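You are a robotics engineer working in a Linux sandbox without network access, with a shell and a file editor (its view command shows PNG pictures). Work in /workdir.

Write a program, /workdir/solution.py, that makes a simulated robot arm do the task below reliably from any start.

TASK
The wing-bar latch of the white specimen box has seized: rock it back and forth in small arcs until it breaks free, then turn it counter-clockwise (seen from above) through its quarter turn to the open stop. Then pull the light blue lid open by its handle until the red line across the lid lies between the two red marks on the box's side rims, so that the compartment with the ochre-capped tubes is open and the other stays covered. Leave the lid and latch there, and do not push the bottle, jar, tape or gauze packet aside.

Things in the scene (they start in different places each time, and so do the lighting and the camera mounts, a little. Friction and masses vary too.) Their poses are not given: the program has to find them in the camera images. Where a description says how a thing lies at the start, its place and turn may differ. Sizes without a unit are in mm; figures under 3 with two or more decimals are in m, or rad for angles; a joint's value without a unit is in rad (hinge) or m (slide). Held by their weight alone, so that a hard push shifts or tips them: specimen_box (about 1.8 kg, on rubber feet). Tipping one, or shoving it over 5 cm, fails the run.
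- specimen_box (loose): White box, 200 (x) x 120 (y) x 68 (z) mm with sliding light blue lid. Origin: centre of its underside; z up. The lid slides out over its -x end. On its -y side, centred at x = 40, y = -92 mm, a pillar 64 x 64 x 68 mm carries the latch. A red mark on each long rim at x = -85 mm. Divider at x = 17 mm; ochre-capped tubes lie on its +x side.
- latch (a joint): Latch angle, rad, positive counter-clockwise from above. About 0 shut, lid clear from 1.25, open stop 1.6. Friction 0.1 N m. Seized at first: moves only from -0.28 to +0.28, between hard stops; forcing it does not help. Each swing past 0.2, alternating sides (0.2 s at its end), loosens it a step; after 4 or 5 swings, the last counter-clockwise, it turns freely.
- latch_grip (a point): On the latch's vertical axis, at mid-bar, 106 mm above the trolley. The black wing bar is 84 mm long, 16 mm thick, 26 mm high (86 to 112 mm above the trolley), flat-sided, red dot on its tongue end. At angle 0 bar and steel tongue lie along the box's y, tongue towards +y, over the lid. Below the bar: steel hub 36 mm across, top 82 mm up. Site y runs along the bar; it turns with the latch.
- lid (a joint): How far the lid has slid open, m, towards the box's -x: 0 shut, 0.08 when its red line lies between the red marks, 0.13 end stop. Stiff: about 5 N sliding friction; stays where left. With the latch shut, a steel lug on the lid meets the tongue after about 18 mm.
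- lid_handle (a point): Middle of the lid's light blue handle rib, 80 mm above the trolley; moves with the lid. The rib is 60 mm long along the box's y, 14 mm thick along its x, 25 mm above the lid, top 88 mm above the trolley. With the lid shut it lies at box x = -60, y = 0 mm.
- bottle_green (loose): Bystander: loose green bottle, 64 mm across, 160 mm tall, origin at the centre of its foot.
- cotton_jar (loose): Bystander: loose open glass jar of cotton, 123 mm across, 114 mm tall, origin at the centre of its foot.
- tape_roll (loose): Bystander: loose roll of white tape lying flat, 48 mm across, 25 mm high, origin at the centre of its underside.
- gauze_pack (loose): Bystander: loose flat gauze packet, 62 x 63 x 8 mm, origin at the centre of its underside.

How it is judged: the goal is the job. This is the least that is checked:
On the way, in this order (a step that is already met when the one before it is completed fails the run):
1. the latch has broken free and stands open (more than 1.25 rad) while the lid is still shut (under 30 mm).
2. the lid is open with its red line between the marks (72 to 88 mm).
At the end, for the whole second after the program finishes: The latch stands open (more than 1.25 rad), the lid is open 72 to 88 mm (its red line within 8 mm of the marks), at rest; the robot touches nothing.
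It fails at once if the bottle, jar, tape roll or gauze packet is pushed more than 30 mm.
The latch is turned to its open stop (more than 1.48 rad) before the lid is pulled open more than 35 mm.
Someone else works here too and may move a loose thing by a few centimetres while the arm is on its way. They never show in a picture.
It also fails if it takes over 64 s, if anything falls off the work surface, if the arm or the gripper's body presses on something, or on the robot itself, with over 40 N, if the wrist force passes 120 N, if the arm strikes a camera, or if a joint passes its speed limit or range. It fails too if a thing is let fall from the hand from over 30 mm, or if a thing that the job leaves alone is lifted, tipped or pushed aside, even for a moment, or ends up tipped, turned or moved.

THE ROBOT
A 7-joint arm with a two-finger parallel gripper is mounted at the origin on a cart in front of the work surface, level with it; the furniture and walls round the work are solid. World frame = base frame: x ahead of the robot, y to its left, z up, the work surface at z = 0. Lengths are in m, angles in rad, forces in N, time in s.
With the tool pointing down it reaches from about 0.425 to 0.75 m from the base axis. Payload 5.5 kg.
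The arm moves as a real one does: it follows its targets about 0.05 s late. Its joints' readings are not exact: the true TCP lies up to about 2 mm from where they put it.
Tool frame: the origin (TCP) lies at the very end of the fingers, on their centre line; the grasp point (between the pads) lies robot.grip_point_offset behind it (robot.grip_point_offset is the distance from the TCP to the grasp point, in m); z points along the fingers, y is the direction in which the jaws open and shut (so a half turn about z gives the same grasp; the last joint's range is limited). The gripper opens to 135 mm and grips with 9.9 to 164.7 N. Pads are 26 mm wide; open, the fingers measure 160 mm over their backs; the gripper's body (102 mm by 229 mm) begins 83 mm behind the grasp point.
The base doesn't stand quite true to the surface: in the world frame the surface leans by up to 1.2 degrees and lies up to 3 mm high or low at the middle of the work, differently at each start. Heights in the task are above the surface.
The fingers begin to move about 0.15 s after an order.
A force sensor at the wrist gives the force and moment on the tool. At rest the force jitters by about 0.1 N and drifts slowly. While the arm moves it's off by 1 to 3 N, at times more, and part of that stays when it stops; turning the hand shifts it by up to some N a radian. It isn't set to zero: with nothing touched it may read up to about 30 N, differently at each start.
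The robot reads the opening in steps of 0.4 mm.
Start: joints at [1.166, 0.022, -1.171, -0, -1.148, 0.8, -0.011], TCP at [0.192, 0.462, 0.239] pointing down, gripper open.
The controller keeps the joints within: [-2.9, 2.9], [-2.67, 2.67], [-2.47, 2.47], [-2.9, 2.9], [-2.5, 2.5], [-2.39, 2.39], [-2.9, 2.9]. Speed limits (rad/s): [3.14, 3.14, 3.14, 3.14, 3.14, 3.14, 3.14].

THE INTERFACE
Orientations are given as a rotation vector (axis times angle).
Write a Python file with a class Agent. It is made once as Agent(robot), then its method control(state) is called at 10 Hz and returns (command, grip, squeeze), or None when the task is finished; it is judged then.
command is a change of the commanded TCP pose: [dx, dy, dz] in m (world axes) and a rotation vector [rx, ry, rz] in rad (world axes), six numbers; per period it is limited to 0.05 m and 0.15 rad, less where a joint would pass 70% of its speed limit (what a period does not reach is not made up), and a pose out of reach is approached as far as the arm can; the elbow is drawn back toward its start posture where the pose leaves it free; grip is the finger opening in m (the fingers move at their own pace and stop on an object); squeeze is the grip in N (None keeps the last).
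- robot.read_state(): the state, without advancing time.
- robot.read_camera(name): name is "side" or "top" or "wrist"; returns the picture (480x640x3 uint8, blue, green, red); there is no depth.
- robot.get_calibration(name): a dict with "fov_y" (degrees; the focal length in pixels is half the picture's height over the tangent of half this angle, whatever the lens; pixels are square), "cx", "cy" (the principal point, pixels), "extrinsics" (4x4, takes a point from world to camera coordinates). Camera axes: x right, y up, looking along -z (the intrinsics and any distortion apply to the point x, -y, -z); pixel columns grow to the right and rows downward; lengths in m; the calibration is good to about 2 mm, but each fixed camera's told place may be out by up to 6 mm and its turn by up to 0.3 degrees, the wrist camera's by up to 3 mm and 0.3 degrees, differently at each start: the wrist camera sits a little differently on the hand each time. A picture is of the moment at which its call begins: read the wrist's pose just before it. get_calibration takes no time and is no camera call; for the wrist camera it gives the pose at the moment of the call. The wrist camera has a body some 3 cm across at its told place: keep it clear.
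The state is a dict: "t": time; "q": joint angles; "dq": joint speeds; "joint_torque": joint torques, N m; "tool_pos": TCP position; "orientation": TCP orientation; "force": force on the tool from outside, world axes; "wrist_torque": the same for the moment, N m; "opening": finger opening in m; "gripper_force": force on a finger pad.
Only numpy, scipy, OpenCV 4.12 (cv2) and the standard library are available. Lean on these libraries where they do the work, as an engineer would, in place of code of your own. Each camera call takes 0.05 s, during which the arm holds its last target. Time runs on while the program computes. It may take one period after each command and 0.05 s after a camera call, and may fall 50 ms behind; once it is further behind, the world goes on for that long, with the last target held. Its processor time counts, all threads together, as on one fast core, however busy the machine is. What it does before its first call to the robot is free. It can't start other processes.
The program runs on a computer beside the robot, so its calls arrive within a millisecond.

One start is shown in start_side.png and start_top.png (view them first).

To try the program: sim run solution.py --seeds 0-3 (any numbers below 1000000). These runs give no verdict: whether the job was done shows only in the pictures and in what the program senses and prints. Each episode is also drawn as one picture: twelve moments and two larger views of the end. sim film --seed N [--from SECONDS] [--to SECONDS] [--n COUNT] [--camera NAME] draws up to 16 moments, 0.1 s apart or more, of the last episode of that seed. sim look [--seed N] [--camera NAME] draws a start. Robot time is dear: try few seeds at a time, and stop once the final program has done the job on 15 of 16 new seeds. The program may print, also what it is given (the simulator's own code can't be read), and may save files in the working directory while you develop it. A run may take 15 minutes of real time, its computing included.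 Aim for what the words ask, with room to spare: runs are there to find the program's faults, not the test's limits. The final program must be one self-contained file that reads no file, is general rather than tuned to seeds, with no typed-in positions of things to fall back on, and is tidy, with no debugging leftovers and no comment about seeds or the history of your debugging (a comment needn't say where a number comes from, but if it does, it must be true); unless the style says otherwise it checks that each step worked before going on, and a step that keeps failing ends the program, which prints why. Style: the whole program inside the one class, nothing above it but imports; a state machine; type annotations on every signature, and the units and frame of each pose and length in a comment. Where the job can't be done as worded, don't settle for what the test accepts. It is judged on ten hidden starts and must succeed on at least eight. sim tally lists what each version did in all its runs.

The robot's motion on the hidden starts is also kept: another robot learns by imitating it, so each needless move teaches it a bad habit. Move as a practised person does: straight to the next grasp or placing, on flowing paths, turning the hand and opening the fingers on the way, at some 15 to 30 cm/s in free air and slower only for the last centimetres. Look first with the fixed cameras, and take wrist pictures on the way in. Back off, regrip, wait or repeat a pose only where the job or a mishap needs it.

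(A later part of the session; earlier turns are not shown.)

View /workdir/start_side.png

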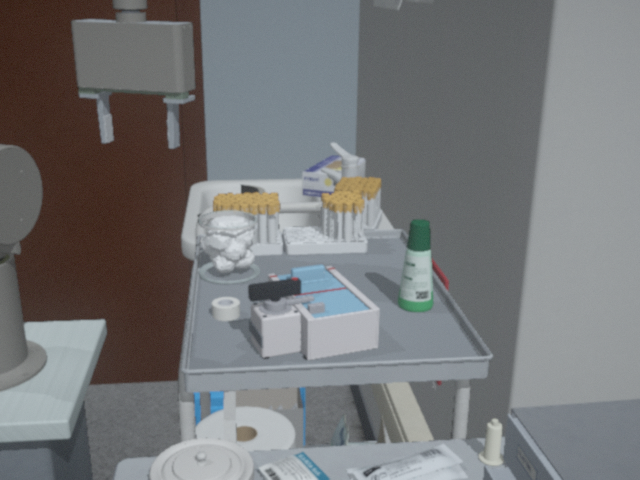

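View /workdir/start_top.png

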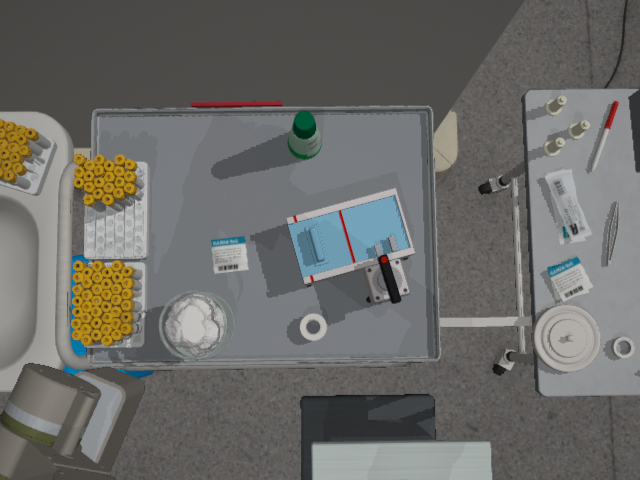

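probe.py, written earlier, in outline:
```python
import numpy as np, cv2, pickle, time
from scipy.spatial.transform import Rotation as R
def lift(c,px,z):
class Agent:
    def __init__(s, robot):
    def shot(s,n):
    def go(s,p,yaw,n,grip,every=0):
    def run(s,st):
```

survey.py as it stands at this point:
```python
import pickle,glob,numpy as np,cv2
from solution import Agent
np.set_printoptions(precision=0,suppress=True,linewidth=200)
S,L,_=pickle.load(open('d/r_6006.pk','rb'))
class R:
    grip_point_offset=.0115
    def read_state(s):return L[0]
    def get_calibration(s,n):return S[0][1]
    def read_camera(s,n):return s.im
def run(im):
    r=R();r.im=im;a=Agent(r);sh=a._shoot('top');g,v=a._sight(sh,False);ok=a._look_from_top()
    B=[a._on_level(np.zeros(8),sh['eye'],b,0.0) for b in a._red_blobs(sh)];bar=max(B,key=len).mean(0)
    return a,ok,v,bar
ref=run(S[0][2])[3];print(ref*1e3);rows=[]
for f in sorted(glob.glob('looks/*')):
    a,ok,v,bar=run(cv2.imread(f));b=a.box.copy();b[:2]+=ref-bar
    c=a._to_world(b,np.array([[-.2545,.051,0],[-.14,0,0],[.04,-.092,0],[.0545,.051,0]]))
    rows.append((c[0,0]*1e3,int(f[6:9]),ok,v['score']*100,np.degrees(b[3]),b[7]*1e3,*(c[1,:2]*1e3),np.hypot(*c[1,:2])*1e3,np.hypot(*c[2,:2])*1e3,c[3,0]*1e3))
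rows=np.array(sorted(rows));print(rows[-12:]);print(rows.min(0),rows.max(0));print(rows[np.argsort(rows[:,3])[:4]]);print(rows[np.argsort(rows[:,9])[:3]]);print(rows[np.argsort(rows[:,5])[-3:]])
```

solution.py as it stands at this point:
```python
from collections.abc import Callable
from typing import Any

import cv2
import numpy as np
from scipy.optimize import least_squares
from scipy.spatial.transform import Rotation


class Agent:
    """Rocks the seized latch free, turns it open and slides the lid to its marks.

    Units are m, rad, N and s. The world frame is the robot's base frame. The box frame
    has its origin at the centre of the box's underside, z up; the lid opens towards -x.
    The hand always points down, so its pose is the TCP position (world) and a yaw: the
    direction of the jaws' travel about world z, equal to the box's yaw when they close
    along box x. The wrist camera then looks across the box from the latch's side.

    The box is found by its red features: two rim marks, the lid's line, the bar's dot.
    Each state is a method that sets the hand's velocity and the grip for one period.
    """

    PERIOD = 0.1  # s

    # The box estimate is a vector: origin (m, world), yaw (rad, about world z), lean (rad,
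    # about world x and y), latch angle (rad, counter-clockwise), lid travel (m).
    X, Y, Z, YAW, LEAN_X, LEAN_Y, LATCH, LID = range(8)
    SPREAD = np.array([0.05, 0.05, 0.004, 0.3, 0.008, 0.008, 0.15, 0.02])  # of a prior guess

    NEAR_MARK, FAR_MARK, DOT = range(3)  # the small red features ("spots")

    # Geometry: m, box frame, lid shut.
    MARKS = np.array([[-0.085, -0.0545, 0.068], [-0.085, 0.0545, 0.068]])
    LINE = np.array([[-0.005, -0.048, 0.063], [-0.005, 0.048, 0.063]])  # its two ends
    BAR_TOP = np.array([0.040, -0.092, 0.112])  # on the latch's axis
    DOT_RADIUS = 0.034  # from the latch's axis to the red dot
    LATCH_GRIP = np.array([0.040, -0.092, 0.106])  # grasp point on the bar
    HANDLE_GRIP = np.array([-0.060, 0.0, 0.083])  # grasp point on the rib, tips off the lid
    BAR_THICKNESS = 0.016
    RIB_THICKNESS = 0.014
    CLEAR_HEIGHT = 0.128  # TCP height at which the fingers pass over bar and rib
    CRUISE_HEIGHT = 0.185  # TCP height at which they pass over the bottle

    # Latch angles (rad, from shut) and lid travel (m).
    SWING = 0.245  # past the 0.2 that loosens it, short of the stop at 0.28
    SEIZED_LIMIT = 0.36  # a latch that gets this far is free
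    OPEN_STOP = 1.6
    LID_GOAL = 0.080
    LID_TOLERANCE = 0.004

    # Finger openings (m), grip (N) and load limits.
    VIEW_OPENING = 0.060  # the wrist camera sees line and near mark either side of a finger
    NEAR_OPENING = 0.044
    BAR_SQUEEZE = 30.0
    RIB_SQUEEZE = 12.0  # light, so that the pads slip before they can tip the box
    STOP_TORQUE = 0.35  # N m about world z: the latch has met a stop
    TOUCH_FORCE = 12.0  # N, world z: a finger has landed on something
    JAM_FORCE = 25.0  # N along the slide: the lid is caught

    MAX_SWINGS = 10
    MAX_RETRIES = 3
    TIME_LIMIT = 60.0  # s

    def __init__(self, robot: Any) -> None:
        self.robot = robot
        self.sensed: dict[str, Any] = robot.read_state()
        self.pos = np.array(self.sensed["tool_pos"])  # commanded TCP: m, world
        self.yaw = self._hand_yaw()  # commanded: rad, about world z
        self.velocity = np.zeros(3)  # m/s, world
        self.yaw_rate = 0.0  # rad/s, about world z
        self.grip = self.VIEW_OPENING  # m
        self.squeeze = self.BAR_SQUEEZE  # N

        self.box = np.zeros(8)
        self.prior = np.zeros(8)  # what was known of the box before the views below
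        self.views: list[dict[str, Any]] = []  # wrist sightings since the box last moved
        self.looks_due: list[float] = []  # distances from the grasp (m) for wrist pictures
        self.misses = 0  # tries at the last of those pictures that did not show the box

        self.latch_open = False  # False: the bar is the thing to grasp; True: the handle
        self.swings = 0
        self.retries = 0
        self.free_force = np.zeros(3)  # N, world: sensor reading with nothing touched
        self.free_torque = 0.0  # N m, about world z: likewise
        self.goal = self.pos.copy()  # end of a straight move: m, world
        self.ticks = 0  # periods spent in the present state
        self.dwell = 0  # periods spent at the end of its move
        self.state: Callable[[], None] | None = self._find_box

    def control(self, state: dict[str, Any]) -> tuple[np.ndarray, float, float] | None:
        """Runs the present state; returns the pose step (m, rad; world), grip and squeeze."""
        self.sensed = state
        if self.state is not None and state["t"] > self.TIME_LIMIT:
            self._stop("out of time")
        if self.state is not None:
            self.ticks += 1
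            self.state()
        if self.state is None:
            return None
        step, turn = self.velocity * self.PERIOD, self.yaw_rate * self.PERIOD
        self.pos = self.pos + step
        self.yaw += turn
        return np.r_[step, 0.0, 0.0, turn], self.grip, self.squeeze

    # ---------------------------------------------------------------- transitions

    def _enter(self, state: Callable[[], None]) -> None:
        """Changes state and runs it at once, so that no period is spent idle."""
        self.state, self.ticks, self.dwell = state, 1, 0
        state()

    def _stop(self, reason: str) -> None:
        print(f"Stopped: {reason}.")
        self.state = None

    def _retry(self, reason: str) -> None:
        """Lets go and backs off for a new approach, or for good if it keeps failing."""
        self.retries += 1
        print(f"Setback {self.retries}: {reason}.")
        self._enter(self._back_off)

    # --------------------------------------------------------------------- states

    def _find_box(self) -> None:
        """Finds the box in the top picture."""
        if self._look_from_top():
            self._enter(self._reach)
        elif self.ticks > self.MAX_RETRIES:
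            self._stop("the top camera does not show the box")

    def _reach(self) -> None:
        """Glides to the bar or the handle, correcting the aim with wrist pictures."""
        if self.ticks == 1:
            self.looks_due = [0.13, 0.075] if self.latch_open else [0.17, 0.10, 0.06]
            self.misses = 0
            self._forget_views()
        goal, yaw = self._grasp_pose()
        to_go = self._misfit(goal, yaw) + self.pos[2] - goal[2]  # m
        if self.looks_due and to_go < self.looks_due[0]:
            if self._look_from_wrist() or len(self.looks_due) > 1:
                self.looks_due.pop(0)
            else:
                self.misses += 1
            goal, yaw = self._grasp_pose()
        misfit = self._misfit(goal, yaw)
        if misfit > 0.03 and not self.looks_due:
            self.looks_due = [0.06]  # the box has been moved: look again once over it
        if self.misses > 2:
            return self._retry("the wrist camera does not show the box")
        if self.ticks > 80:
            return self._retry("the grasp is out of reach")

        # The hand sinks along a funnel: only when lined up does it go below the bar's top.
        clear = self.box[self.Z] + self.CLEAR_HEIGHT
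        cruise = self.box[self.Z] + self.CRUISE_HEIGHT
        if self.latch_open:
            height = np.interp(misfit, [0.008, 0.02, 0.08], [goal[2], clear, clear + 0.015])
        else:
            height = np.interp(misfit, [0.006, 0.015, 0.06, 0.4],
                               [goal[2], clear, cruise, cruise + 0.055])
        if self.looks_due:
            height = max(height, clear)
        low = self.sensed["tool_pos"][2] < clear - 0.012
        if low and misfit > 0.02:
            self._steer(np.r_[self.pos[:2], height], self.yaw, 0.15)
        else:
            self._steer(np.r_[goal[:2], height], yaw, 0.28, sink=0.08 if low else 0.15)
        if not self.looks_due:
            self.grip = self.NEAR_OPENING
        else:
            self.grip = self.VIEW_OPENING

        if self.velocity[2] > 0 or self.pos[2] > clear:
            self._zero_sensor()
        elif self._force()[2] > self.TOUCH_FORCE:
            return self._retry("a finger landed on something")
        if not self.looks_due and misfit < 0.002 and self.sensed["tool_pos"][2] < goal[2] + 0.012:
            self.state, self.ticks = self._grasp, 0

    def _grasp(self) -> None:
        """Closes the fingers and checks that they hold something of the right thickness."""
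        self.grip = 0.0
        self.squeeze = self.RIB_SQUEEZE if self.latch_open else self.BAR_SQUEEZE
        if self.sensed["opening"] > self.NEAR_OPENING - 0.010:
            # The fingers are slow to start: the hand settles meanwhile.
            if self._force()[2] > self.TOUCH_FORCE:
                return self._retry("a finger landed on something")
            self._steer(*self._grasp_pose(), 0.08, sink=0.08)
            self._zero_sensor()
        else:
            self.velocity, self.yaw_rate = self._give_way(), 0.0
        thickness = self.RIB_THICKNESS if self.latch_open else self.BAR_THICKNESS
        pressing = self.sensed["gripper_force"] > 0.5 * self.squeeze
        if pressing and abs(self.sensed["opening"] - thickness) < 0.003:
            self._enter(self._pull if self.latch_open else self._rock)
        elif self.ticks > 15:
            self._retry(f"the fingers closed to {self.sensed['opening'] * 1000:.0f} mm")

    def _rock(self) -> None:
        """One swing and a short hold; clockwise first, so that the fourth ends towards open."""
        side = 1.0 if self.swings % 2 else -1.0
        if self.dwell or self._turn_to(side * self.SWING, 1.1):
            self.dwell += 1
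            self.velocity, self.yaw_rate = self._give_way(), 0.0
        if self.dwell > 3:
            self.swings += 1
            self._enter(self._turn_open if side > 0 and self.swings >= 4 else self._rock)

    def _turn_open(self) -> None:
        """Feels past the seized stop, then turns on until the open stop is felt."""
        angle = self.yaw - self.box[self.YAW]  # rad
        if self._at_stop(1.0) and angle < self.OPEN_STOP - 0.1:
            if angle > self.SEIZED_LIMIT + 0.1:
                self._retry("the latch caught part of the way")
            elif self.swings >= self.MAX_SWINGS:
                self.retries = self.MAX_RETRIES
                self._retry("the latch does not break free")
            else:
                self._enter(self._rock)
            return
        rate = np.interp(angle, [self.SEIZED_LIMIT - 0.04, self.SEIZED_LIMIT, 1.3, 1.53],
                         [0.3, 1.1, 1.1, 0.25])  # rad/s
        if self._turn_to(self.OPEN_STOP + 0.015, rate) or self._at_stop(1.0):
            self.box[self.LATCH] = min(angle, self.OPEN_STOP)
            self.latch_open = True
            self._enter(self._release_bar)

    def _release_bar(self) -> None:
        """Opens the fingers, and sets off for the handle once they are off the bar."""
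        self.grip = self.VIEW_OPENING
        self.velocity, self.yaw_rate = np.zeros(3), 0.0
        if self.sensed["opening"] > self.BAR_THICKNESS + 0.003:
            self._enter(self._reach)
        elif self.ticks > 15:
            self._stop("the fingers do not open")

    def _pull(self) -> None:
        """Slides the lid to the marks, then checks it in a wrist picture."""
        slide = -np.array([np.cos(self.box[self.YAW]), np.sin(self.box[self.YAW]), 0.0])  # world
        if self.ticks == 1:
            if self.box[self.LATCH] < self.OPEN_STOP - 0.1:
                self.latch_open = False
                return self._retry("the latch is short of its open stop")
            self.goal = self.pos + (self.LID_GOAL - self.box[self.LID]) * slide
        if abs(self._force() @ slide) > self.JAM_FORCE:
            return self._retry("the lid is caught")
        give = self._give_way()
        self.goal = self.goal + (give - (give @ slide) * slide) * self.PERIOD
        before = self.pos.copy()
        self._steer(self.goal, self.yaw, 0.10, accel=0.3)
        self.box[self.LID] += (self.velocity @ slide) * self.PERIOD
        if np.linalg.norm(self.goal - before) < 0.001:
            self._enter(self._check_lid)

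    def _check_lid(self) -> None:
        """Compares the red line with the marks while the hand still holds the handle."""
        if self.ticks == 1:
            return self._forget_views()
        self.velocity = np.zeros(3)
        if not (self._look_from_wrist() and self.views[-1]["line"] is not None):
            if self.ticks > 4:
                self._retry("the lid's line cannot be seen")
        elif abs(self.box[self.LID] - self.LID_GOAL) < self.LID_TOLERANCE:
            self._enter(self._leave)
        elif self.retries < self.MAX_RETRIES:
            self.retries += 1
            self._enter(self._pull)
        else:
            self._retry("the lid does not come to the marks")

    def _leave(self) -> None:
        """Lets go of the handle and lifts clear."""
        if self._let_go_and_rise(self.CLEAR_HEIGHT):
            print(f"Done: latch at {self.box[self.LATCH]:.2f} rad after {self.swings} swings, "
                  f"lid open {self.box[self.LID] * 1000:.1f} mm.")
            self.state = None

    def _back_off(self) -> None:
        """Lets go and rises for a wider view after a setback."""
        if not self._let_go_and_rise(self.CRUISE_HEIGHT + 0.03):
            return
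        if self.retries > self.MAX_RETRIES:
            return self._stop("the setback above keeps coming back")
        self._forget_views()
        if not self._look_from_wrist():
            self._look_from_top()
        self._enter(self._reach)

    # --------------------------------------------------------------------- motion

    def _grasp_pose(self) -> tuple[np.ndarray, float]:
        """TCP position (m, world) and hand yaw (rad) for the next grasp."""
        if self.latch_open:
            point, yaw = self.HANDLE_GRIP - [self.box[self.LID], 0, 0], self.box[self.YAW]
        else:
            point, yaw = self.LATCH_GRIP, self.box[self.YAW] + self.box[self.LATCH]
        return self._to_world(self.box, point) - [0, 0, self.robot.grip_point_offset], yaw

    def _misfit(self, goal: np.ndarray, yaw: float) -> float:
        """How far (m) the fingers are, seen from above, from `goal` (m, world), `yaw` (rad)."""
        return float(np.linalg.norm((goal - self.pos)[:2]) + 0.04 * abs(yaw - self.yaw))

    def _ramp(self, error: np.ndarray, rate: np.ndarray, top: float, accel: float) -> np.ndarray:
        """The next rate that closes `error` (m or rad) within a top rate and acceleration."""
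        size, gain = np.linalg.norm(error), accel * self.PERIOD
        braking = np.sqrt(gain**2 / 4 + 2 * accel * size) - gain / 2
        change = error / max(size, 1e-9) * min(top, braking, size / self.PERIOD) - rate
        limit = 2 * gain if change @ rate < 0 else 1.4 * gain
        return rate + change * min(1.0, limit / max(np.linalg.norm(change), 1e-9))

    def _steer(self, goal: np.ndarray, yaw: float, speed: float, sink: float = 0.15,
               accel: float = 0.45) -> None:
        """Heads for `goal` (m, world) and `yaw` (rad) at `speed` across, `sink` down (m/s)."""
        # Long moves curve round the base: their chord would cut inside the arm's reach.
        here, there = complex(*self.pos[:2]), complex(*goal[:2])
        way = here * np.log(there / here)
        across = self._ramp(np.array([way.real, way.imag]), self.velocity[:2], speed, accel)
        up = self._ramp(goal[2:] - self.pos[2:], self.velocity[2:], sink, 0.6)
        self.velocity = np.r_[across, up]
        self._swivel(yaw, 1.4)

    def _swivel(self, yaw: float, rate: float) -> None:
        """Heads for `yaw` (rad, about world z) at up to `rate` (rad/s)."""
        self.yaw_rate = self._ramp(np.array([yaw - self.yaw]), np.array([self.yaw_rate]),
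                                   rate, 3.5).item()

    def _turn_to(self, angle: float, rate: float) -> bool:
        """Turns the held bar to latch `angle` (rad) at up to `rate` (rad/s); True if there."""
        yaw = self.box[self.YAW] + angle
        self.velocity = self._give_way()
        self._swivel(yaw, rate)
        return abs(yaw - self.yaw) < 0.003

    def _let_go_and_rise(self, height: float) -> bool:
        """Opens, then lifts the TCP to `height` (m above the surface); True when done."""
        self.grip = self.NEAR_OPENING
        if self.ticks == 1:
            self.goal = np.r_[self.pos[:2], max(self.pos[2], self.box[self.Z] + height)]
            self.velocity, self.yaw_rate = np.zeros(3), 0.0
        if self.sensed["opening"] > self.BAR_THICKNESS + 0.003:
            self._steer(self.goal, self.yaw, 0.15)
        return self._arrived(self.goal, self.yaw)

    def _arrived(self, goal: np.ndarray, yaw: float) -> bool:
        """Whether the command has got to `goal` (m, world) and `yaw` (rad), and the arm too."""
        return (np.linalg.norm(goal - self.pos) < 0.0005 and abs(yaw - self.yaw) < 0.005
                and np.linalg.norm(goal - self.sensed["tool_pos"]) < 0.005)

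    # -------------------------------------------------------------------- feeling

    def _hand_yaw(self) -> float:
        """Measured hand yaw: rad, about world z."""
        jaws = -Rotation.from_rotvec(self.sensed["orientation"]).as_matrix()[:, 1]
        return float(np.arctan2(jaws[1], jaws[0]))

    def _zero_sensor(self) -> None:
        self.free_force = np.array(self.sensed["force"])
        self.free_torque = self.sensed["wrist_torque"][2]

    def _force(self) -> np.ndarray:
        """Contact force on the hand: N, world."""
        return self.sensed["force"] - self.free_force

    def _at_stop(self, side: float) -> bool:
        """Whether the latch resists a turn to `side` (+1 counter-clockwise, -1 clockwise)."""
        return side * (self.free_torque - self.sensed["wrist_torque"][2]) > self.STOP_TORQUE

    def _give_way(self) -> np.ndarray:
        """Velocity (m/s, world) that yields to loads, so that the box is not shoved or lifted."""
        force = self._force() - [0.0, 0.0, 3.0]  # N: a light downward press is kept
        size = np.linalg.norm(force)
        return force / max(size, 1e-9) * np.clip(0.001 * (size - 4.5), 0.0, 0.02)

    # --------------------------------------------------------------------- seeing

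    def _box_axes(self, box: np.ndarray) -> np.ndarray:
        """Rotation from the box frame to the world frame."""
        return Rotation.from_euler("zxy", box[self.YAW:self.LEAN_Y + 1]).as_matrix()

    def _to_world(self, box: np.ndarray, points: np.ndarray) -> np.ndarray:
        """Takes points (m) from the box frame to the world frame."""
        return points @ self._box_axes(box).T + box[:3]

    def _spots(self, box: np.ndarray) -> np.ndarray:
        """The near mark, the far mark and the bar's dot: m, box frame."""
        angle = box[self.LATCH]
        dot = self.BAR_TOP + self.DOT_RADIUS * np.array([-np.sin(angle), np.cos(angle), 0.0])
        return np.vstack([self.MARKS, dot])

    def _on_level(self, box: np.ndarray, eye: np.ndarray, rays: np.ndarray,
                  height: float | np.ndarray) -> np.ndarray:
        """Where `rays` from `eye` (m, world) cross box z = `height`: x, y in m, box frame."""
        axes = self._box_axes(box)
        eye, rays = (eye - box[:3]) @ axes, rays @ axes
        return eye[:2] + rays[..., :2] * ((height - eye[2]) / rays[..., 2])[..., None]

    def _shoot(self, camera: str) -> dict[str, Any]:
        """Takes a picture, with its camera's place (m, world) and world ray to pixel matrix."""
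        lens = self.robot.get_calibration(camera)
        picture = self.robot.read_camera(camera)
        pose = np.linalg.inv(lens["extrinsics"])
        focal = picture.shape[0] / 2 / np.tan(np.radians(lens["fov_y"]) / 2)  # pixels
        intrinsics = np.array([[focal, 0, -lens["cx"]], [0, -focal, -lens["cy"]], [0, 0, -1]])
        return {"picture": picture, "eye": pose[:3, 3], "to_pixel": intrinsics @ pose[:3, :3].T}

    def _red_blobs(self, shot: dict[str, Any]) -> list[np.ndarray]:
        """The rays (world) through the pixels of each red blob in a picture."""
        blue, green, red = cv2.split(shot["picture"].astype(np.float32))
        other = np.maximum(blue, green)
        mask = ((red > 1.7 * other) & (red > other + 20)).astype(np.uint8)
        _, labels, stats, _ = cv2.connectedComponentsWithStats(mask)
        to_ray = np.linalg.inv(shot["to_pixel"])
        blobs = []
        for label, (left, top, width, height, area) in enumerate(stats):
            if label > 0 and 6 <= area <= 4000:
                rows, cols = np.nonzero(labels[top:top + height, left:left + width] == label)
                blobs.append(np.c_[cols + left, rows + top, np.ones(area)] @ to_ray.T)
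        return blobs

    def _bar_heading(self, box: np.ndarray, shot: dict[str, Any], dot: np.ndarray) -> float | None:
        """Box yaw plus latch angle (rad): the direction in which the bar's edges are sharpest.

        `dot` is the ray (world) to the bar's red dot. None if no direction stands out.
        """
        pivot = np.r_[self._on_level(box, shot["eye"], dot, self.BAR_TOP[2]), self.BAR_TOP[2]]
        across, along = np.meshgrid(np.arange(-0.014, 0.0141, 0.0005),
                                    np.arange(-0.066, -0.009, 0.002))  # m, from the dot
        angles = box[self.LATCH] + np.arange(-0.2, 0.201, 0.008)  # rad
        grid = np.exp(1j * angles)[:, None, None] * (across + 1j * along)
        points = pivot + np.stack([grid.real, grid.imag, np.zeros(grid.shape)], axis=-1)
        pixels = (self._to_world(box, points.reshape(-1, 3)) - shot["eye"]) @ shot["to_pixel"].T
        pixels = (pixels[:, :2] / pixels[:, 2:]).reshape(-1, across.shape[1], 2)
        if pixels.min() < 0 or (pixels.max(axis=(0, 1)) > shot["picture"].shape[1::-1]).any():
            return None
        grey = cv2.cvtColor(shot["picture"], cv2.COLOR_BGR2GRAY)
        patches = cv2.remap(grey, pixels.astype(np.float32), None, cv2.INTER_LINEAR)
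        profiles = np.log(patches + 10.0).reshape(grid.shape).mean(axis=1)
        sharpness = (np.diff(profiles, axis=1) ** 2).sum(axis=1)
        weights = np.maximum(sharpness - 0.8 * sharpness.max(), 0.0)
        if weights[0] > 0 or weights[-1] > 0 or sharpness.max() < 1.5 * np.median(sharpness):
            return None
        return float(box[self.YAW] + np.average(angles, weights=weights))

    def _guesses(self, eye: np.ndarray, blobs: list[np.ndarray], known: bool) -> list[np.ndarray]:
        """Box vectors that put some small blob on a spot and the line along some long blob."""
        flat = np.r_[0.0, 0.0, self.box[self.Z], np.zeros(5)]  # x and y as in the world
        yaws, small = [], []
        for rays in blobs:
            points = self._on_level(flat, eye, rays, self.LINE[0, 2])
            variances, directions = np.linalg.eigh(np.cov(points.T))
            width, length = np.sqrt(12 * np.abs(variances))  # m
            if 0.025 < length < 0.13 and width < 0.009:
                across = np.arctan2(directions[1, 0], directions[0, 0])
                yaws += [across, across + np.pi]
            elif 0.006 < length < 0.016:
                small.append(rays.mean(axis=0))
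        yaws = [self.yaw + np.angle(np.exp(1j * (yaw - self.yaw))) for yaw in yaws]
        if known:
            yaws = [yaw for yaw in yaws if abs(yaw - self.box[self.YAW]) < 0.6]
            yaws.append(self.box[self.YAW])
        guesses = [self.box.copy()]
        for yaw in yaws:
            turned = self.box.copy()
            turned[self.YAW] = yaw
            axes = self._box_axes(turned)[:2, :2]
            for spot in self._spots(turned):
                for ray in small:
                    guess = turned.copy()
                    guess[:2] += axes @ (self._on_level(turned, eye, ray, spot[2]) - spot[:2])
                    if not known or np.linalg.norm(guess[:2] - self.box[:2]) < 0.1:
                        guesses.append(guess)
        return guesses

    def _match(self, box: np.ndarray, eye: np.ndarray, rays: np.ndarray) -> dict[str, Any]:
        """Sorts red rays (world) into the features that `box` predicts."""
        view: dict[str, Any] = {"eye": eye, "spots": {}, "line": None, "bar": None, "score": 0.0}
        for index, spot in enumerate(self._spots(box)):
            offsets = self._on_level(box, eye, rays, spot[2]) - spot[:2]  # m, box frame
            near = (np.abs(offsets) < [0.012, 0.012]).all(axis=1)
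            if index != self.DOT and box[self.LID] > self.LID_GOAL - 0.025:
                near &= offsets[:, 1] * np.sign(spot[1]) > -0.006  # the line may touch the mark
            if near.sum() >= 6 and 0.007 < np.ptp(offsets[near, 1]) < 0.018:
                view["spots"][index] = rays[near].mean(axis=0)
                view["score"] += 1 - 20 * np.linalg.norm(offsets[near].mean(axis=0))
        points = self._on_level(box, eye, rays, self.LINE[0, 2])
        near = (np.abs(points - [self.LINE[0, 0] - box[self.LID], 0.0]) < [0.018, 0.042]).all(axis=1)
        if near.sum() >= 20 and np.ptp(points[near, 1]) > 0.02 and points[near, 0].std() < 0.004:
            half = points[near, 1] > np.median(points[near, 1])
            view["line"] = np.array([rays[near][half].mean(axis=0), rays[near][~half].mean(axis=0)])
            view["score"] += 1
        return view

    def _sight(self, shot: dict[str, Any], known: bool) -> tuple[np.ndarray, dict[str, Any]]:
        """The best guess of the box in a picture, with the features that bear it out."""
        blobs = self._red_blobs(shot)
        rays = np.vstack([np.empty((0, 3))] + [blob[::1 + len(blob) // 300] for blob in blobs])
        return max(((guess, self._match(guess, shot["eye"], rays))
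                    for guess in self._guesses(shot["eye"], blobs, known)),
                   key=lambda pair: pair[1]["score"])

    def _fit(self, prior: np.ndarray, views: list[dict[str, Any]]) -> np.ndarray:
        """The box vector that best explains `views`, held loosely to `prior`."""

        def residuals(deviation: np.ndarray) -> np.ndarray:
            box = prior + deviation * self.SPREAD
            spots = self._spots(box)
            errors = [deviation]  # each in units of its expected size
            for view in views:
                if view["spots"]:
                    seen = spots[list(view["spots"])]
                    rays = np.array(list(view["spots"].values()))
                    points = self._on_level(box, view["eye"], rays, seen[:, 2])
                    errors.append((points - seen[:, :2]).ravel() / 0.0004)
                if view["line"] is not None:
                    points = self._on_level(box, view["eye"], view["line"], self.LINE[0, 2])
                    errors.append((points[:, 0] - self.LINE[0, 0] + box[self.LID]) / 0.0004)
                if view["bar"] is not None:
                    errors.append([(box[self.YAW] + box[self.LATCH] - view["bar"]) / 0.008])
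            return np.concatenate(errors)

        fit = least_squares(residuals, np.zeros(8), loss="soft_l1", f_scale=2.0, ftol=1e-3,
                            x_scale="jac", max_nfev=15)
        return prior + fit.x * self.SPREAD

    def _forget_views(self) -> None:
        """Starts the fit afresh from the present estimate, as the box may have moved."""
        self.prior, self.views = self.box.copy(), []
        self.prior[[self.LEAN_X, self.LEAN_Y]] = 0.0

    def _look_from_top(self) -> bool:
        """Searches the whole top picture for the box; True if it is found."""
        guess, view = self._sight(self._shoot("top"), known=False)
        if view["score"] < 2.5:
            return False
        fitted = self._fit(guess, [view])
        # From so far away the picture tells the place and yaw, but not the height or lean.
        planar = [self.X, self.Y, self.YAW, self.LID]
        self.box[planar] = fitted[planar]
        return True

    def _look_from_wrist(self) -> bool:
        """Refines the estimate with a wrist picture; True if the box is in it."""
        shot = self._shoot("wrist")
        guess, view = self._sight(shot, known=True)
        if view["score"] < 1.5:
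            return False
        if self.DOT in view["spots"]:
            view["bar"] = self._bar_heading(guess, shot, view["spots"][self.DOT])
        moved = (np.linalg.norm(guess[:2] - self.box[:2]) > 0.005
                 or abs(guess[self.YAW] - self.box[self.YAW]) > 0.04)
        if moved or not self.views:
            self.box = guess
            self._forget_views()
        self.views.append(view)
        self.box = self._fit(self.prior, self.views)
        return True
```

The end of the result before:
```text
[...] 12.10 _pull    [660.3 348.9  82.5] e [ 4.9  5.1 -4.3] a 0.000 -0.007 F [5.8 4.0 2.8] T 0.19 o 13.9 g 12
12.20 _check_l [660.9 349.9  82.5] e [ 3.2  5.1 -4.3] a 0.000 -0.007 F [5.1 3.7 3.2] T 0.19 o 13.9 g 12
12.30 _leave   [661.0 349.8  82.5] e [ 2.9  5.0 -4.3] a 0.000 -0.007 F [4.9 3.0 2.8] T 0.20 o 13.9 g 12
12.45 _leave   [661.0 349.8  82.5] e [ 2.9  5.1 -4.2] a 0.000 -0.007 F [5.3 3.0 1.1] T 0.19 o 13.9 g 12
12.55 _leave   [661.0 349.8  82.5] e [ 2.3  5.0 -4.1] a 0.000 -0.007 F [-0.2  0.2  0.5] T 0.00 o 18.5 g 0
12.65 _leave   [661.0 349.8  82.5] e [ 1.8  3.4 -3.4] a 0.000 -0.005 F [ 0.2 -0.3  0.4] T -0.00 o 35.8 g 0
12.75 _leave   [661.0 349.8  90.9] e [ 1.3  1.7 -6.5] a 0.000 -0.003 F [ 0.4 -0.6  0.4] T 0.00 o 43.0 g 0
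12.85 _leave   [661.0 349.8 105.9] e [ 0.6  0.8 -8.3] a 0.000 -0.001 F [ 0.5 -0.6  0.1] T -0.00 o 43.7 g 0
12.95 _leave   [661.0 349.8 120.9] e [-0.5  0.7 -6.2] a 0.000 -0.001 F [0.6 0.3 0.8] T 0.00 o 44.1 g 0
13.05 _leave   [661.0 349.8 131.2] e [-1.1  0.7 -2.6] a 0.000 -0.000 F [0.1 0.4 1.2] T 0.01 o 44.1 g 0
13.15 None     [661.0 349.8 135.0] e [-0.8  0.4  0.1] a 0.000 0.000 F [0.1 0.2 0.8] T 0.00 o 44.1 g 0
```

```bash
cd /workdir; cat > w2.py <<'E'
exec(open('survey.py').read().split("for f in sorted")[0])
from probe import lift
out=[]
for f in sorted(glob.glob('looks/*')):
    im=cv2.imread(f);a,ok,v,bar=run(im);b,g,r=im.astype(float).transpose(2,0,1)
    m=((g>1.8*r)&(g>1.15*b)&(g>25)).astype(np.uint8);m[:,480:]=0
    ys,xs=np.nonzero(m);P=np.c_[xs,ys];d=P-[309,327];k=np.argsort(np.hypot(*d.T))[-150:]
    w=lift(S[0][1],P[k].mean(0),.155)[0];q=(w-a.box[:3])@a._box_axes(a.box);out.append((int(f[6:9]),*(q[:2]*1e3),*(w[:2]*1e3)))
out=np.array(out);print(out[np.argsort(out[:,2])[:12]]);print(out[np.argsort(out[:,1])[:8]]);print(out.min(0),out.max(0))
for fn in glob.glob('d/p_*'):
    Sp,_=pickle.load(open(fn,'rb'));(_,_,ct,it),(_,_,cs,is_)=Sp[:2]
    def edge(im,rows,c0,c1):
        g=cv2.GaussianBlur(im.astype(float).mean(2),(0,0),1.5);return np.array([[c0+np.abs(np.diff(g[r,c0:c1])).argmax()+.5,r] for r in rows])
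    es=edge(is_,[60,120,180],470,600);print(es)
    gt=it.astype(float).mean(2);sd=np.sqrt(np.maximum(cv2.blur(gt**2,(3,3))-cv2.blur(gt,(3,3))**2,0))
    et=edge(it,[10,30,50],450,560);print(et)
    for e1,e2 in zip(es,et):
        p=np.linalg.inv(cs['extrinsics'])[:2,3];d=lift(cs,e1,-100)[0][:2]-p;q=np.linalg.inv(ct['extrinsics'])[:2,3];e=lift(ct,e2,0)[0][:2]-q
        t=np.linalg.solve(np.c_[d,-e],q-p);print((p+t[0]*d)*1e3)
cv2.imwrite('m.png',np.vstack([np.hstack([cv2.imread(f'looks/{s}.png')[40:400,40:520] for s in r]) for r in ((112,164,125),(122,173,139))]))
E
python3 w2.py
```

View /workdir/m.png

```text
[776. 293.]
[[ 173. -247. -106.  598.  365.]
 [ 145. -170.  -97.  601.  320.]
 [ 133.  191.  -51.  585.   25.]
 [ 131.  169.  -18.  598.   35.]
 [ 171.  194.    2.  731.   44.]
 [ 147.  190.    9.  646.   15.]
 [ 176.  157.   20.  728.   63.]
 [ 137.  179.   25.  717.   44.]
 [ 127.  173.   32.  676.   26.]
 [ 125.  166.   35.  699.   26.]
 [ 110.  182.   35.  686.   17.]
 [ 167.  169.   49.  697.   64.]]
[[ 132. -280.   51.  692.  377.]
 [ 173. -247. -106.  598.  365.]
 [ 174. -194.  126.  697.  336.]
 [ 145. -170.  -97.  601.  320.]
 [ 122. -152.  122.  716.  198.]
 [ 129. -147.  105.  705.  312.]
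 [ 114. -145.  110.  730.  209.]
 [ 120.  -93.  140.  702.  237.]]
[ 100. -280. -106.  585.   -0.] [179. 214. 210. 744. 377.]
[[534.  60.]
 [528. 120.]
 [524. 180.]]
[[540.  10.]
 [546.  30.]
 [532.  50.]]
[ 782. -101.]
[ 771. -122.]
[ 770. -121.]
[[524.  60.]
 [518. 120.]
 [514. 180.]]
[[528.  10.]
 [514.  30.]
 [500.  50.]]
[ 770. -122.]
[ 769. -121.]
[ 770. -120.]
```

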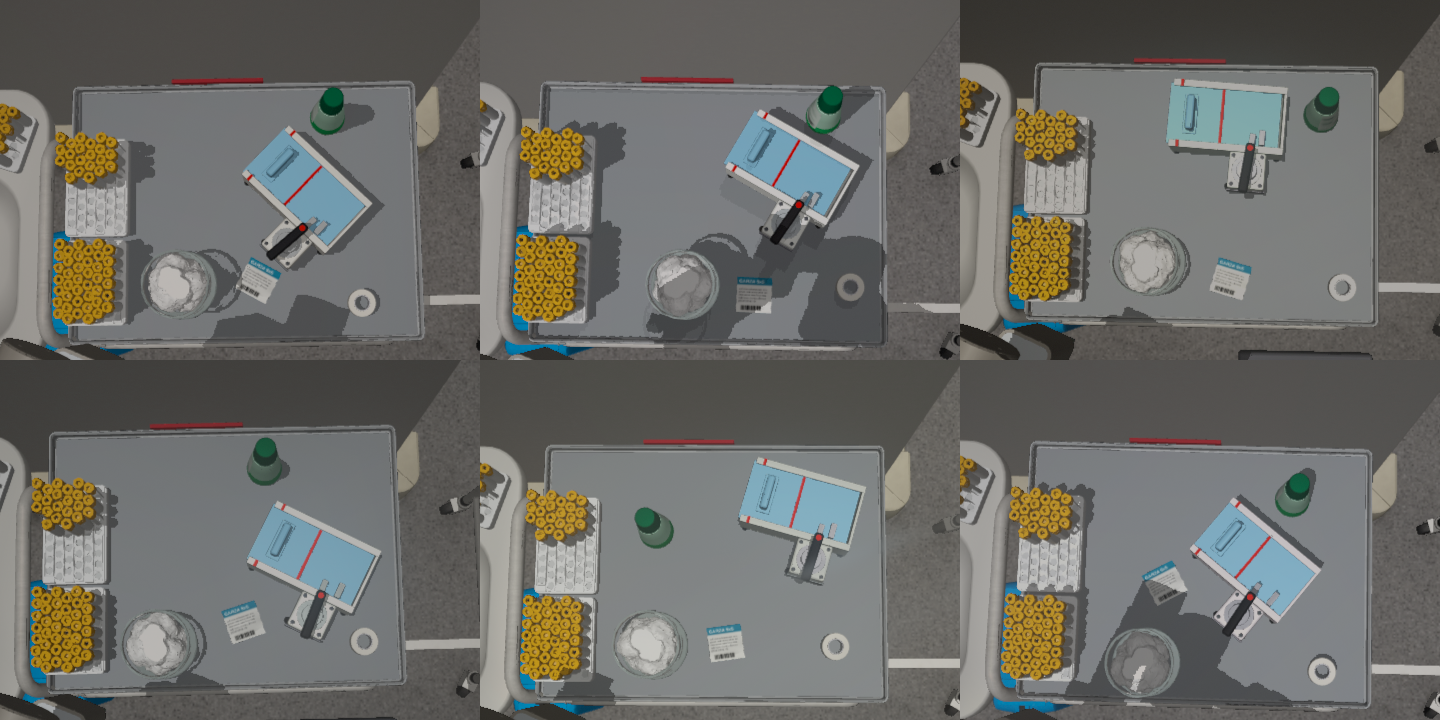

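```bash
cd /workdir; python3 - <<'E'
import re
s=open('/workdir/solution.py').read()
def rep(a,b):
    global s
    assert s.count(a)==1,(s.count(a),a)
    s=s.replace(a,b)
def meth(name,new):
    global s
    m=re.search(r'    def '+name+r'\(.*?(?=\n    def |\n    # -----|\Z)',s,re.S);assert m,name
    s=s[:m.start()]+new.strip('\n')+'\n'+s[m.end():]
rep("""    The hand always points down, so its pose is the TCP position (world) and a yaw: the
    direction of the jaws' travel about world z, equal to the box's yaw when they close
    along box x. The wrist camera then looks across the box from the latch's side.
""","""    The hand points down. Its pose is the TCP position (world), a yaw and a pitch. The yaw
    is the direction of the jaws' travel about world z, equal to the box's yaw when they
    close along box x; the wrist camera then looks across the box from the latch's side.
    The pitch, about the jaws' travel, tips the gripper's body towards that side.
""")
rep("HANDLE_GRIP = np.array([-0.060, 0.0, 0.083])  # grasp point on the rib, tips off the lid","HANDLE_GRIP = np.array([-0.060, -0.015, 0.083])  # grasp point on the rib's near half")
rep("    # Latch angles (rad","""    # The gripper's body is kept within the arm's working range, as walls stand beyond it.
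    RANGE_AHEAD = 0.75  # m, along world x
    BODY_CORNER = np.array([0.1145, 0.051, 0.0945])  # m from the TCP, box axes, hand upright
    MAX_PITCH = 0.25  # rad

    # Latch angles (rad""")
rep("STOP_TORQUE = 0.35","STOP_TORQUE = 0.45")
rep("JAM_FORCE = 25.0","JAM_FORCE = 15.0")
rep("    LID_TOLERANCE = 0.004\n","    LID_TOLERANCE = 0.004\n    PULL_LAG = 0.0015  # by about this much the arm falls short against the lid's friction\n")
rep("        self.velocity = np.zeros(3)  # m/s, world\n","        self.pitch = 0.0  # commanded: rad, about the jaws' travel\n        self.pitch_goal = 0.0  # rad\n        self.velocity = np.zeros(3)  # m/s, world\n")
rep("        self.retries = 0\n","        self.retries = 0\n        self.failure = \"\"  # why the job is being given up, if it is\n")
rep("self.dwell = 0  # periods spent at the end of its move","self.dwell = 0  # periods for which its end condition has held")
rep("""        step, turn = self.velocity * self.PERIOD, self.yaw_rate * self.PERIOD
        self.pos = self.pos + step
        self.yaw += turn
        return np.r_[step, 0.0, 0.0, turn], self.grip, self.squeeze
""","""        step = self.velocity * self.PERIOD
        before = Rotation.from_euler("xz", [self.pitch, self.yaw])
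        self.pos = self.pos + step
        self.yaw += self.yaw_rate * self.PERIOD
        self.pitch += np.clip(self.pitch_goal - self.pitch, -0.03, 0.03)
        turn = Rotation.from_euler("xz", [self.pitch, self.yaw]) * before.inv()
        return np.r_[step, turn.as_rotvec()], self.grip, self.squeeze
""")
meth('_retry','''
    def _give_up(self, reason: str) -> None:
        """Lets go, backs off and stops."""
        self.failure = reason
        self._enter(self._back_off)

    def _retry(self, reason: str) -> None:
        """Lets go and backs off for a new approach, unless that has been tried too often."""
        self.retries += 1
        if self.retries > self.MAX_RETRIES:
            return self._give_up(reason)
        print(f"Trying again: {reason}.")
        self._enter(self._back_off)
''')
meth('_reach','''
    def _reach(self) -> None:
        """Glides to the bar or the handle, correcting the aim with wrist pictures."""
        if self.ticks == 1:
            self.looks_due = [0.13, 0.075] if self.latch_open else [0.17, 0.10, 0.06]
            self.misses = 0
            self._forget_views()
        self._look_if_due()
        goal, yaw = self._grasp_pose()
        clear = self.box[self.Z] + self.CLEAR_HEIGHT  # m, world z
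        if self.ticks == 1 or self.velocity[2] > 0 or self.pos[2] > clear:
            self._zero_sensor()
        lined_up = not self.looks_due and self._misfit(goal, yaw) < 0.002

        if self._force()[2] > self.TOUCH_FORCE:
            self._retry("a finger landed on something")
        elif self.misses > 2:
            self._retry("the wrist camera does not show the box")
        elif self.ticks > 80:
            self._retry("the grasp is out of reach")
        elif lined_up and self.sensed["tool_pos"][2] < goal[2] + 0.012:
            self._enter(self._grasp)
        else:
            self.grip = self.VIEW_OPENING if self.looks_due else self.NEAR_OPENING
            self._glide(goal, yaw)
''')
rep("            self._enter(self._pull if self.latch_open else self._rock)\n","""            if self.latch_open:
                self._enter(self._pull)
            elif self.box[self.LATCH] > self.SEIZED_LIMIT:
                self._enter(self._turn_open)
            else:
                self._enter(self._rock)
""")
meth('_turn_open','''
    def _turn_open(self) -> None:
        """Feels its way past the seized stop, then turns on to the open stop."""
        angle = self.box[self.LATCH]  # rad
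        rate = np.interp(angle, [self.SEIZED_LIMIT - 0.04, self.SEIZED_LIMIT, 1.3, 1.53],
                         [0.3, 1.1, 1.1, 0.25])  # rad/s
        if not self._at_stop() and not self._turn_to(self.OPEN_STOP + 0.015, rate):
            return
        if angle > self.OPEN_ENOUGH:
            self.latch_open = True
            self._enter(self._release_bar)
        elif angle > self.SEIZED_LIMIT + 0.1:
            self._retry("the latch caught part of the way")
        elif self.swings < self.MAX_SWINGS:
            self._enter(self._rock)
        else:
            self._give_up("the latch does not break free")
''')
rep("    OPEN_STOP = 1.6\n","    OPEN_STOP = 1.6\n    OPEN_ENOUGH = 1.52  # the least that is taken for the open stop\n")
rep("""        self.velocity, self.yaw_rate = np.zeros(3), 0.0
        if self.sensed["opening"] > self.BAR_THICKNESS + 0.003:
            self._enter(self._reach)""","""        self.velocity, self.yaw_rate = np.zeros(3), 0.0
        if self._fingers_free():
            self._enter(self._reach)""")
rep('        if self.sensed["opening"] > self.BAR_THICKNESS + 0.003:\n            self._steer','        if self._fingers_free():\n            self._steer')
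meth('_pull','''
    def _pull(self) -> None:
        """Slides the lid to the marks, provided that the pictures showed the latch open."""
        slide = -np.array([np.cos(self.box[self.YAW]), np.sin(self.box[self.YAW]), 0.0])  # world
        if self.ticks == 1:
            if self.box[self.LATCH] < self.OPEN_ENOUGH:
                self.latch_open = False
                return self._retry("the latch is short of its open stop")
            travel = self.LID_GOAL - self.box[self.LID]  # m
            self.goal = self.pos + (travel + np.sign(travel) * self.PULL_LAG) * slide
        self.dwell = self.dwell + 1 if abs(self._force() @ slide) > self.JAM_FORCE else 0
        if self.dwell > 1:
            return self._retry("the lid is caught")
        if abs((self.goal - self.pos) @ slide) < 0.0002:
            return self._enter(self._check_lid)
        give = self._give_way()
        self.goal = self.goal + (give - (give @ slide) * slide) * self.PERIOD
        self._steer(self.goal, self.yaw, 0.10, accel=0.3)
        self.box[self.LID] += (self.velocity @ slide) * self.PERIOD
''')
meth('_check_lid','''
    def _check_lid(self) -> None:
        """Compares the red line with the marks while the hand still holds the handle."""
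        self.velocity = np.zeros(3)
        self._forget_views()
        if not self._look_from_wrist() or self.views[-1]["line"] is None:
            if self.ticks > 2:
                self._retry("the lid's line cannot be seen")
        elif abs(self.box[self.LID] - self.LID_GOAL) < self.LID_TOLERANCE:
            self._enter(self._leave)
        elif self.retries < self.MAX_RETRIES:
            self.retries += 1
            self._enter(self._pull)
        else:
            self._give_up("the lid does not come to the marks")
''')
rep("""        if self.retries > self.MAX_RETRIES:
            return self._stop("the setback above keeps coming back")
""","""        if self.failure:
            return self._stop(self.failure)
""")
rep("    def _misfit(",'''    def _handle_pitch(self) -> float:
        """The least pitch (rad) that keeps the gripper's body in range to the pull's end."""
        end = self._to_world(self.box, self.HANDLE_GRIP - [self.LID_GOAL, 0, 0])  # m, world
        ahead = np.abs(self._box_axes(self.box)[0, :2])  # world x per box x and per box y
        overhang = end[0] + ahead @ self.BODY_CORNER[:2] - self.RANGE_AHEAD  # m
        return float(np.clip(overhang / (self.BODY_CORNER[2] * ahead[1]), 0.0, self.MAX_PITCH))

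    def _glide(self, goal: np.ndarray, yaw: float) -> None:
        """Heads for the grasp at `goal` (m, world) and `yaw` (rad) down a funnel.

        The hand sinks as it draws near, and goes below the bar's top only when lined up.
        """
        misfit = self._misfit(goal, yaw)
        clear, cruise = self.box[self.Z] + np.array([self.CLEAR_HEIGHT, self.CRUISE_HEIGHT])
        if self.latch_open:
            height = np.interp(misfit, [0.008, 0.02, 0.08], [goal[2], clear, clear + 0.015])
        else:
            height = np.interp(misfit, [0.006, 0.015, 0.06, 0.4],
                               [goal[2], clear, cruise, cruise + 0.055])
        if self.looks_due:
            height = max(height, clear)
        low = self.sensed["tool_pos"][2] < clear - 0.012
        if low and misfit > 0.02:
            return self._steer(np.r_[self.pos[:2], height], self.yaw, 0.15)
        # The way curves round the base, since its chord would cut inside the arm's reach.
        here = complex(*self.pos[:2])
        aim = here * (1 + np.log(complex(*goal[:2]) / here))
        self._steer(np.array([aim.real, aim.imag, height]), yaw, 0.28, sink=0.08 if low else 0.15)
        self.pitch_goal = self._handle_pitch() if self.latch_open else 0.0

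    def _misfit(''')
rep("""        # Long moves curve round the base: their chord would cut inside the arm's reach.
        here, there = complex(*self.pos[:2]), complex(*goal[:2])
        way = here * np.log(there / here)
        across = self._ramp(np.array([way.real, way.imag]), self.velocity[:2], speed, accel)
""","        across = self._ramp(goal[:2] - self.pos[:2], self.velocity[:2], speed, accel)\n")
rep("""        self._swivel(yaw, rate)
        return abs""","""        self._swivel(yaw, rate)
        self.box[self.LATCH] = self.yaw + self.yaw_rate * self.PERIOD - self.box[self.YAW]
        return abs""")
rep("        return self._arrived(self.goal, self.yaw)\n","        return self.sensed[\"tool_pos\"][2] > self.goal[2] - 0.003\n")
m=re.search(r'\n    def _arrived\(.*?(?=\n    # -----)',s,re.S);s=s[:m.start()]+s[m.end():]
meth('_at_stop','''
    def _at_stop(self) -> bool:
        """Whether the latch resists a counter-clockwise turn."""
        return self.free_torque - self.sensed["wrist_torque"][2] > self.STOP_TORQUE

    def _fingers_free(self) -> bool:
        """Whether the fingers are open wider than the bar or the rib."""
        return self.sensed["opening"] > self.BAR_THICKNESS + 0.003
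''')
meth('_give_way','''
    def _give_way(self) -> np.ndarray:
        """Velocity (m/s, world) that yields to loads, so that the box is not shoved or lifted."""
        force = self._force()
        excess = force - np.clip(force, [-4.0, -4.0, 0.0], [4.0, 4.0, 9.0])  # N, world
        return np.clip(0.0008 * excess, -0.012, 0.012)
''')
rep("    def _look_from_top(",'''    def _look_if_due(self) -> None:
        """Takes the next wrist picture of an approach; the last one has to show the box."""
        goal, yaw = self._grasp_pose()
        to_go = self._misfit(goal, yaw) + self.pos[2] - goal[2]  # m
        if not self.looks_due or to_go > self.looks_due[0]:
            return
        seen = self._look_from_wrist()
        if len(self.looks_due) > 1 or (seen and self._misfit(*self._grasp_pose()) < 0.03):
            self.looks_due.pop(0)
        elif not seen:
            self.misses += 1

    def _look_from_top(''')
open('/workdir/solution.py','w').write(s)
E
cat solution.py wrap.py > dev.py; sim run dev.py --seeds 112,173,125,122
```

```text
seed 112: ran (16.75 s)
  peaks (forces smoothed over 0.04 s; joint_speed as a share of its limit): {'wrist_N': 22.03, 'joint_speed': 0.56}
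  printed:
     0.00 top True z=0.238 ([0, 1, 2], True, 3.91, None) n=0 [556.7, 138.0, 0.0, -2350.7, 0.0, 0.0, 0.0, 3.7] 37ms
     1.55 wr False z=0.187 ([], True, 1.0, None) n=0 [556.7, 138.0, 0.0, -2350.7, 0.0, 0.0, 0.0, 3.7] 16ms
     1.80 wr True z=0.160 ([0, 2], True, 2.95, -0.093) n=1 [554.6, 134.1, -1.4, -2346.3, -1.1, 0.5, -92.5, 4.3] 24ms
     1.95 wr True z=0.145 ([0, 2], True, 2.96, -0.091) n=2 [554.7, 133.6, -1.5, -2352.4, -0.7, -1.8, -88.9, 4.5] 27ms
    Trying again: the latch caught part of the way.
     8.60 wr True z=0.213 ([0, 2], True, 2.95, 1.172) n=1 [550.2, 133.4, 3.1, -2359.9, 2.8, -7.3, 1172.6, 4.9] 25ms
     8.60 wr True z=0.213 ([0, 2], True, 2.99, 1.173) n=1 [548.6, 132.3, 5.3, -2361.4, 0.4, -4.3, 1173.5, 5.3] 25ms
     8.90 wr True z=0.186 ([2], True, 2.0, 1.175) n=2 [549.4, 132.9, 3.7, -2362.4, 4.5, -10.7, 1174.3, 4.8] 28ms
     9.15 wr True z=0.156 ([2], True, 2.0, 1.168) n=3 [552.8, 134.3, -0.8, -2359.9, 4.5, -24.3, 1170.9, 3.6] 30ms
     12.20 wr True z=0.138 ([0, 2], True, 2.99, None) n=1 [551.7, 134.9, 1.5, -2371.1, 2.1, -1.4, 1624.8, 4.0] 26ms
     12.55 wr True z=0.130 ([0, 1, 2], True, 3.98, None) n=2 [553.3, 135.5, -0.8, -2371.8, 3.4, -7.2, 1638.6, 3.3] 25ms
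     14.60 wr True z=0.073 ([0], True, 1.99, None) n=1 [553.9, 134.6, -0.8, -2364.3, 0.0, 0.0, 1638.6, 82.2] 17ms
    Done: latch at 1.64 rad after 4 swings, lid open 82.2 mm.
    _reach@0.0 F3 T0.13; _grasp@2.4 F0 T0.01; _rock@2.8 F22 T0.53; _turn_open@6.4 F13 T0.45; _back_off@7.5 F14 T0.46; _release_bar@11.0 F9 T0.62; _pull@13.6 F20 T0.13; _leave@14.6 F10 T0.06; None@15.4 F0 T0.02
    d/r_5567.pk
seed 173: ran (15.15 s)
  peaks (forces smoothed over 0.04 s; joint_speed as a share of its limit): {'wrist_N': 28.77, 'joint_speed': 0.51}
  printed:
     0.00 top True z=0.238 ([0, 1, 2], True, 3.96, None) n=0 [637.7, 79.9, 0.0, -1845.4, 0.0, 0.0, 0.0, 4.9] 23ms
     1.95 wr True z=0.191 ([0, 2], True, 2.95, -0.028) n=1 [641.7, 83.2, 2.5, -1847.5, 3.0, -1.5, -28.7, 5.5] 31ms
     2.30 wr True z=0.164 ([0, 2], True, 2.99, -0.032) n=2 [642.7, 83.6, 1.3, -1844.7, 8.9, -4.6, -32.6, 5.2] 28ms
     2.45 wr True z=0.149 ([0, 2], True, 2.99, -0.035) n=3 [643.1, 83.8, 1.1, -1843.0, 10.7, -7.2, -34.5, 5.0] 30ms
     10.10 wr True z=0.140 ([0, 2], True, 2.98, 1.597) n=1 [642.3, 84.8, 4.6, -1839.8, 3.5, -0.2, 1596.7, 4.2] 26ms
     10.45 wr True z=0.133 ([0, 1], True, 2.95, None) n=2 [642.2, 85.6, 2.3, -1843.1, 9.1, 2.7, 1602.0, 4.1] 19ms
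     12.50 wr True z=0.077 ([0], True, 1.98, None) n=1 [643.6, 84.0, 2.3, -1842.4, 0.0, 0.0, 1602.0, 84.2] 13ms
     12.75 wr True z=0.077 ([0], True, 1.99, None) n=1 [644.0, 83.6, 2.3, -1840.9, 0.0, 0.0, 1602.0, 84.7] 13ms
     13.00 wr True z=0.077 ([0, 2], True, 2.93, None) n=1 [646.0, 82.3, -2.9, -1845.6, -1.2, -1.4, 1603.8, 80.4] 20ms
    Done: latch at 1.60 rad after 4 swings, lid open 80.4 mm.
    _reach@0.0 F2 T0.16; _grasp@2.9 F1 T0.01; _rock@3.3 F15 T0.43; _turn_open@7.0 F27 T0.31; _release_bar@8.9 F10 T0.31; _pull@11.5 F21 T0.14; _leave@13.0 F12 T0.16; None@13.8 F1 T0.01
    d/r_6377.pk
seed 125: ran (14.15 s)
  peaks (forces smoothed over 0.04 s; joint_speed as a share of its limit): {'wrist_N': 21.61, 'joint_speed': 0.51}
  printed:
     0.00 top True z=0.238 ([0, 1, 2], True, 3.9, None) n=0 [649.3, 197.1, 0.0, -1641.6, 0.0, 0.0, 0.0, 5.7] 32ms
     1.75 wr True z=0.190 ([0], True, 2.0, None) n=1 [654.8, 200.3, -0.0, -1633.3, -0.0, -0.0, 0.0, 5.7] 15ms
     2.10 wr True z=0.158 ([0, 2], True, 2.91, -0.079) n=2 [651.7, 198.9, 2.7, -1649.5, 2.2, -1.1, -79.0, 7.1] 27ms
     2.25 wr True z=0.143 ([0, 2], True, 3.0, -0.081) n=3 [652.3, 199.3, 2.2, -1647.4, 3.8, -4.0, -81.1, 6.9] 27ms
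     9.70 wr True z=0.142 ([0, 1, 2], True, 3.94, 1.591) n=1 [652.5, 202.0, 1.2, -1632.6, 7.9, -0.9, 1595.2, 2.7] 26ms
     10.05 wr True z=0.129 ([0, 1, 2], True, 3.97, None) n=2 [653.3, 201.5, 2.4, -1636.2, 8.2, -2.4, 1600.4, 3.1] 25ms
     12.00 wr True z=0.077 ([0], True, 1.98, None) n=1 [653.8, 201.1, 2.4, -1641.2, 0.0, 0.0, 1600.4, 82.0] 13ms
    Done: latch at 1.60 rad after 4 swings, lid open 82.0 mm.
    _reach@0.0 F3 T0.02; _grasp@2.6 F0 T0.01; _rock@3.0 F8 T0.52; _turn_open@6.6 F11 T0.11; _release_bar@8.5 F13 T0.07; _pull@11.0 F22 T0.07; _leave@12.0 F10 T0.08; None@12.8 F0 T0.00
    d/r_6493.pk
seed 122: ran (14.25 s)
  peaks (forces smoothed over 0.04 s; joint_speed as a share of its limit): {'wrist_N': 22.01, 'joint_speed': 0.5}
  printed:
     0.00 top True z=0.238 ([0, 1, 2], True, 3.93, None) n=0 [508.5, 84.5, 0.0, -2055.3, 0.0, 0.0, 0.0, 4.1] 35ms
     1.65 wr False z=0.188 ([], True, 1.0, None) n=0 [508.5, 84.5, 0.0, -2055.3, 0.0, 0.0, 0.0, 4.1] 18ms
     1.90 wr True z=0.164 ([0, 2], True, 2.92, 0.09) n=1 [515.7, 86.6, -1.5, -2058.2, -0.7, -1.3, 90.7, 4.7] 31ms
     2.15 wr True z=0.135 ([0, 2], True, 2.99, 0.097) n=2 [512.9, 86.1, 2.0, -2063.7, -9.1, 3.9, 98.0, 5.5] 29ms
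     9.80 wr True z=0.141 ([0, 1, 2], True, 3.94, 1.592) n=1 [514.7, 90.0, -1.5, -2055.7, 2.7, -2.1, 1594.9, 2.6] 24ms
     10.15 wr True z=0.126 ([0, 1, 2], True, 3.98, None) n=2 [513.5, 88.8, 0.9, -2056.0, 0.1, 7.0, 1595.6, 3.1] 26ms
     12.10 wr True z=0.074 ([0], True, 1.99, None) n=1 [514.9, 88.7, 0.9, -2051.2, 0.0, 0.0, 1595.6, 81.2] 14ms
    Done: latch at 1.60 rad after 4 swings, lid open 81.2 mm.
    _reach@0.0 F2 T0.01; _grasp@2.5 F0 T0.00; _rock@2.9 F21 T0.52; _turn_open@6.7 F7 T0.15; _release_bar@8.6 F5 T0.12; _pull@11.1 F22 T0.20; _leave@12.1 F11 T0.18; None@12.9 F0 T0.00
    d/r_5085.pk
seed 112 drawn, picture: /workdir/pics/film_12_112.png
seed 122 drawn, picture: /workdir/pics/film_12_122.png
seed 125 drawn, picture: /workdir/pics/film_12_125.png
seed 173 drawn, picture: /workdir/pics/film_12_173.png
4 run
```

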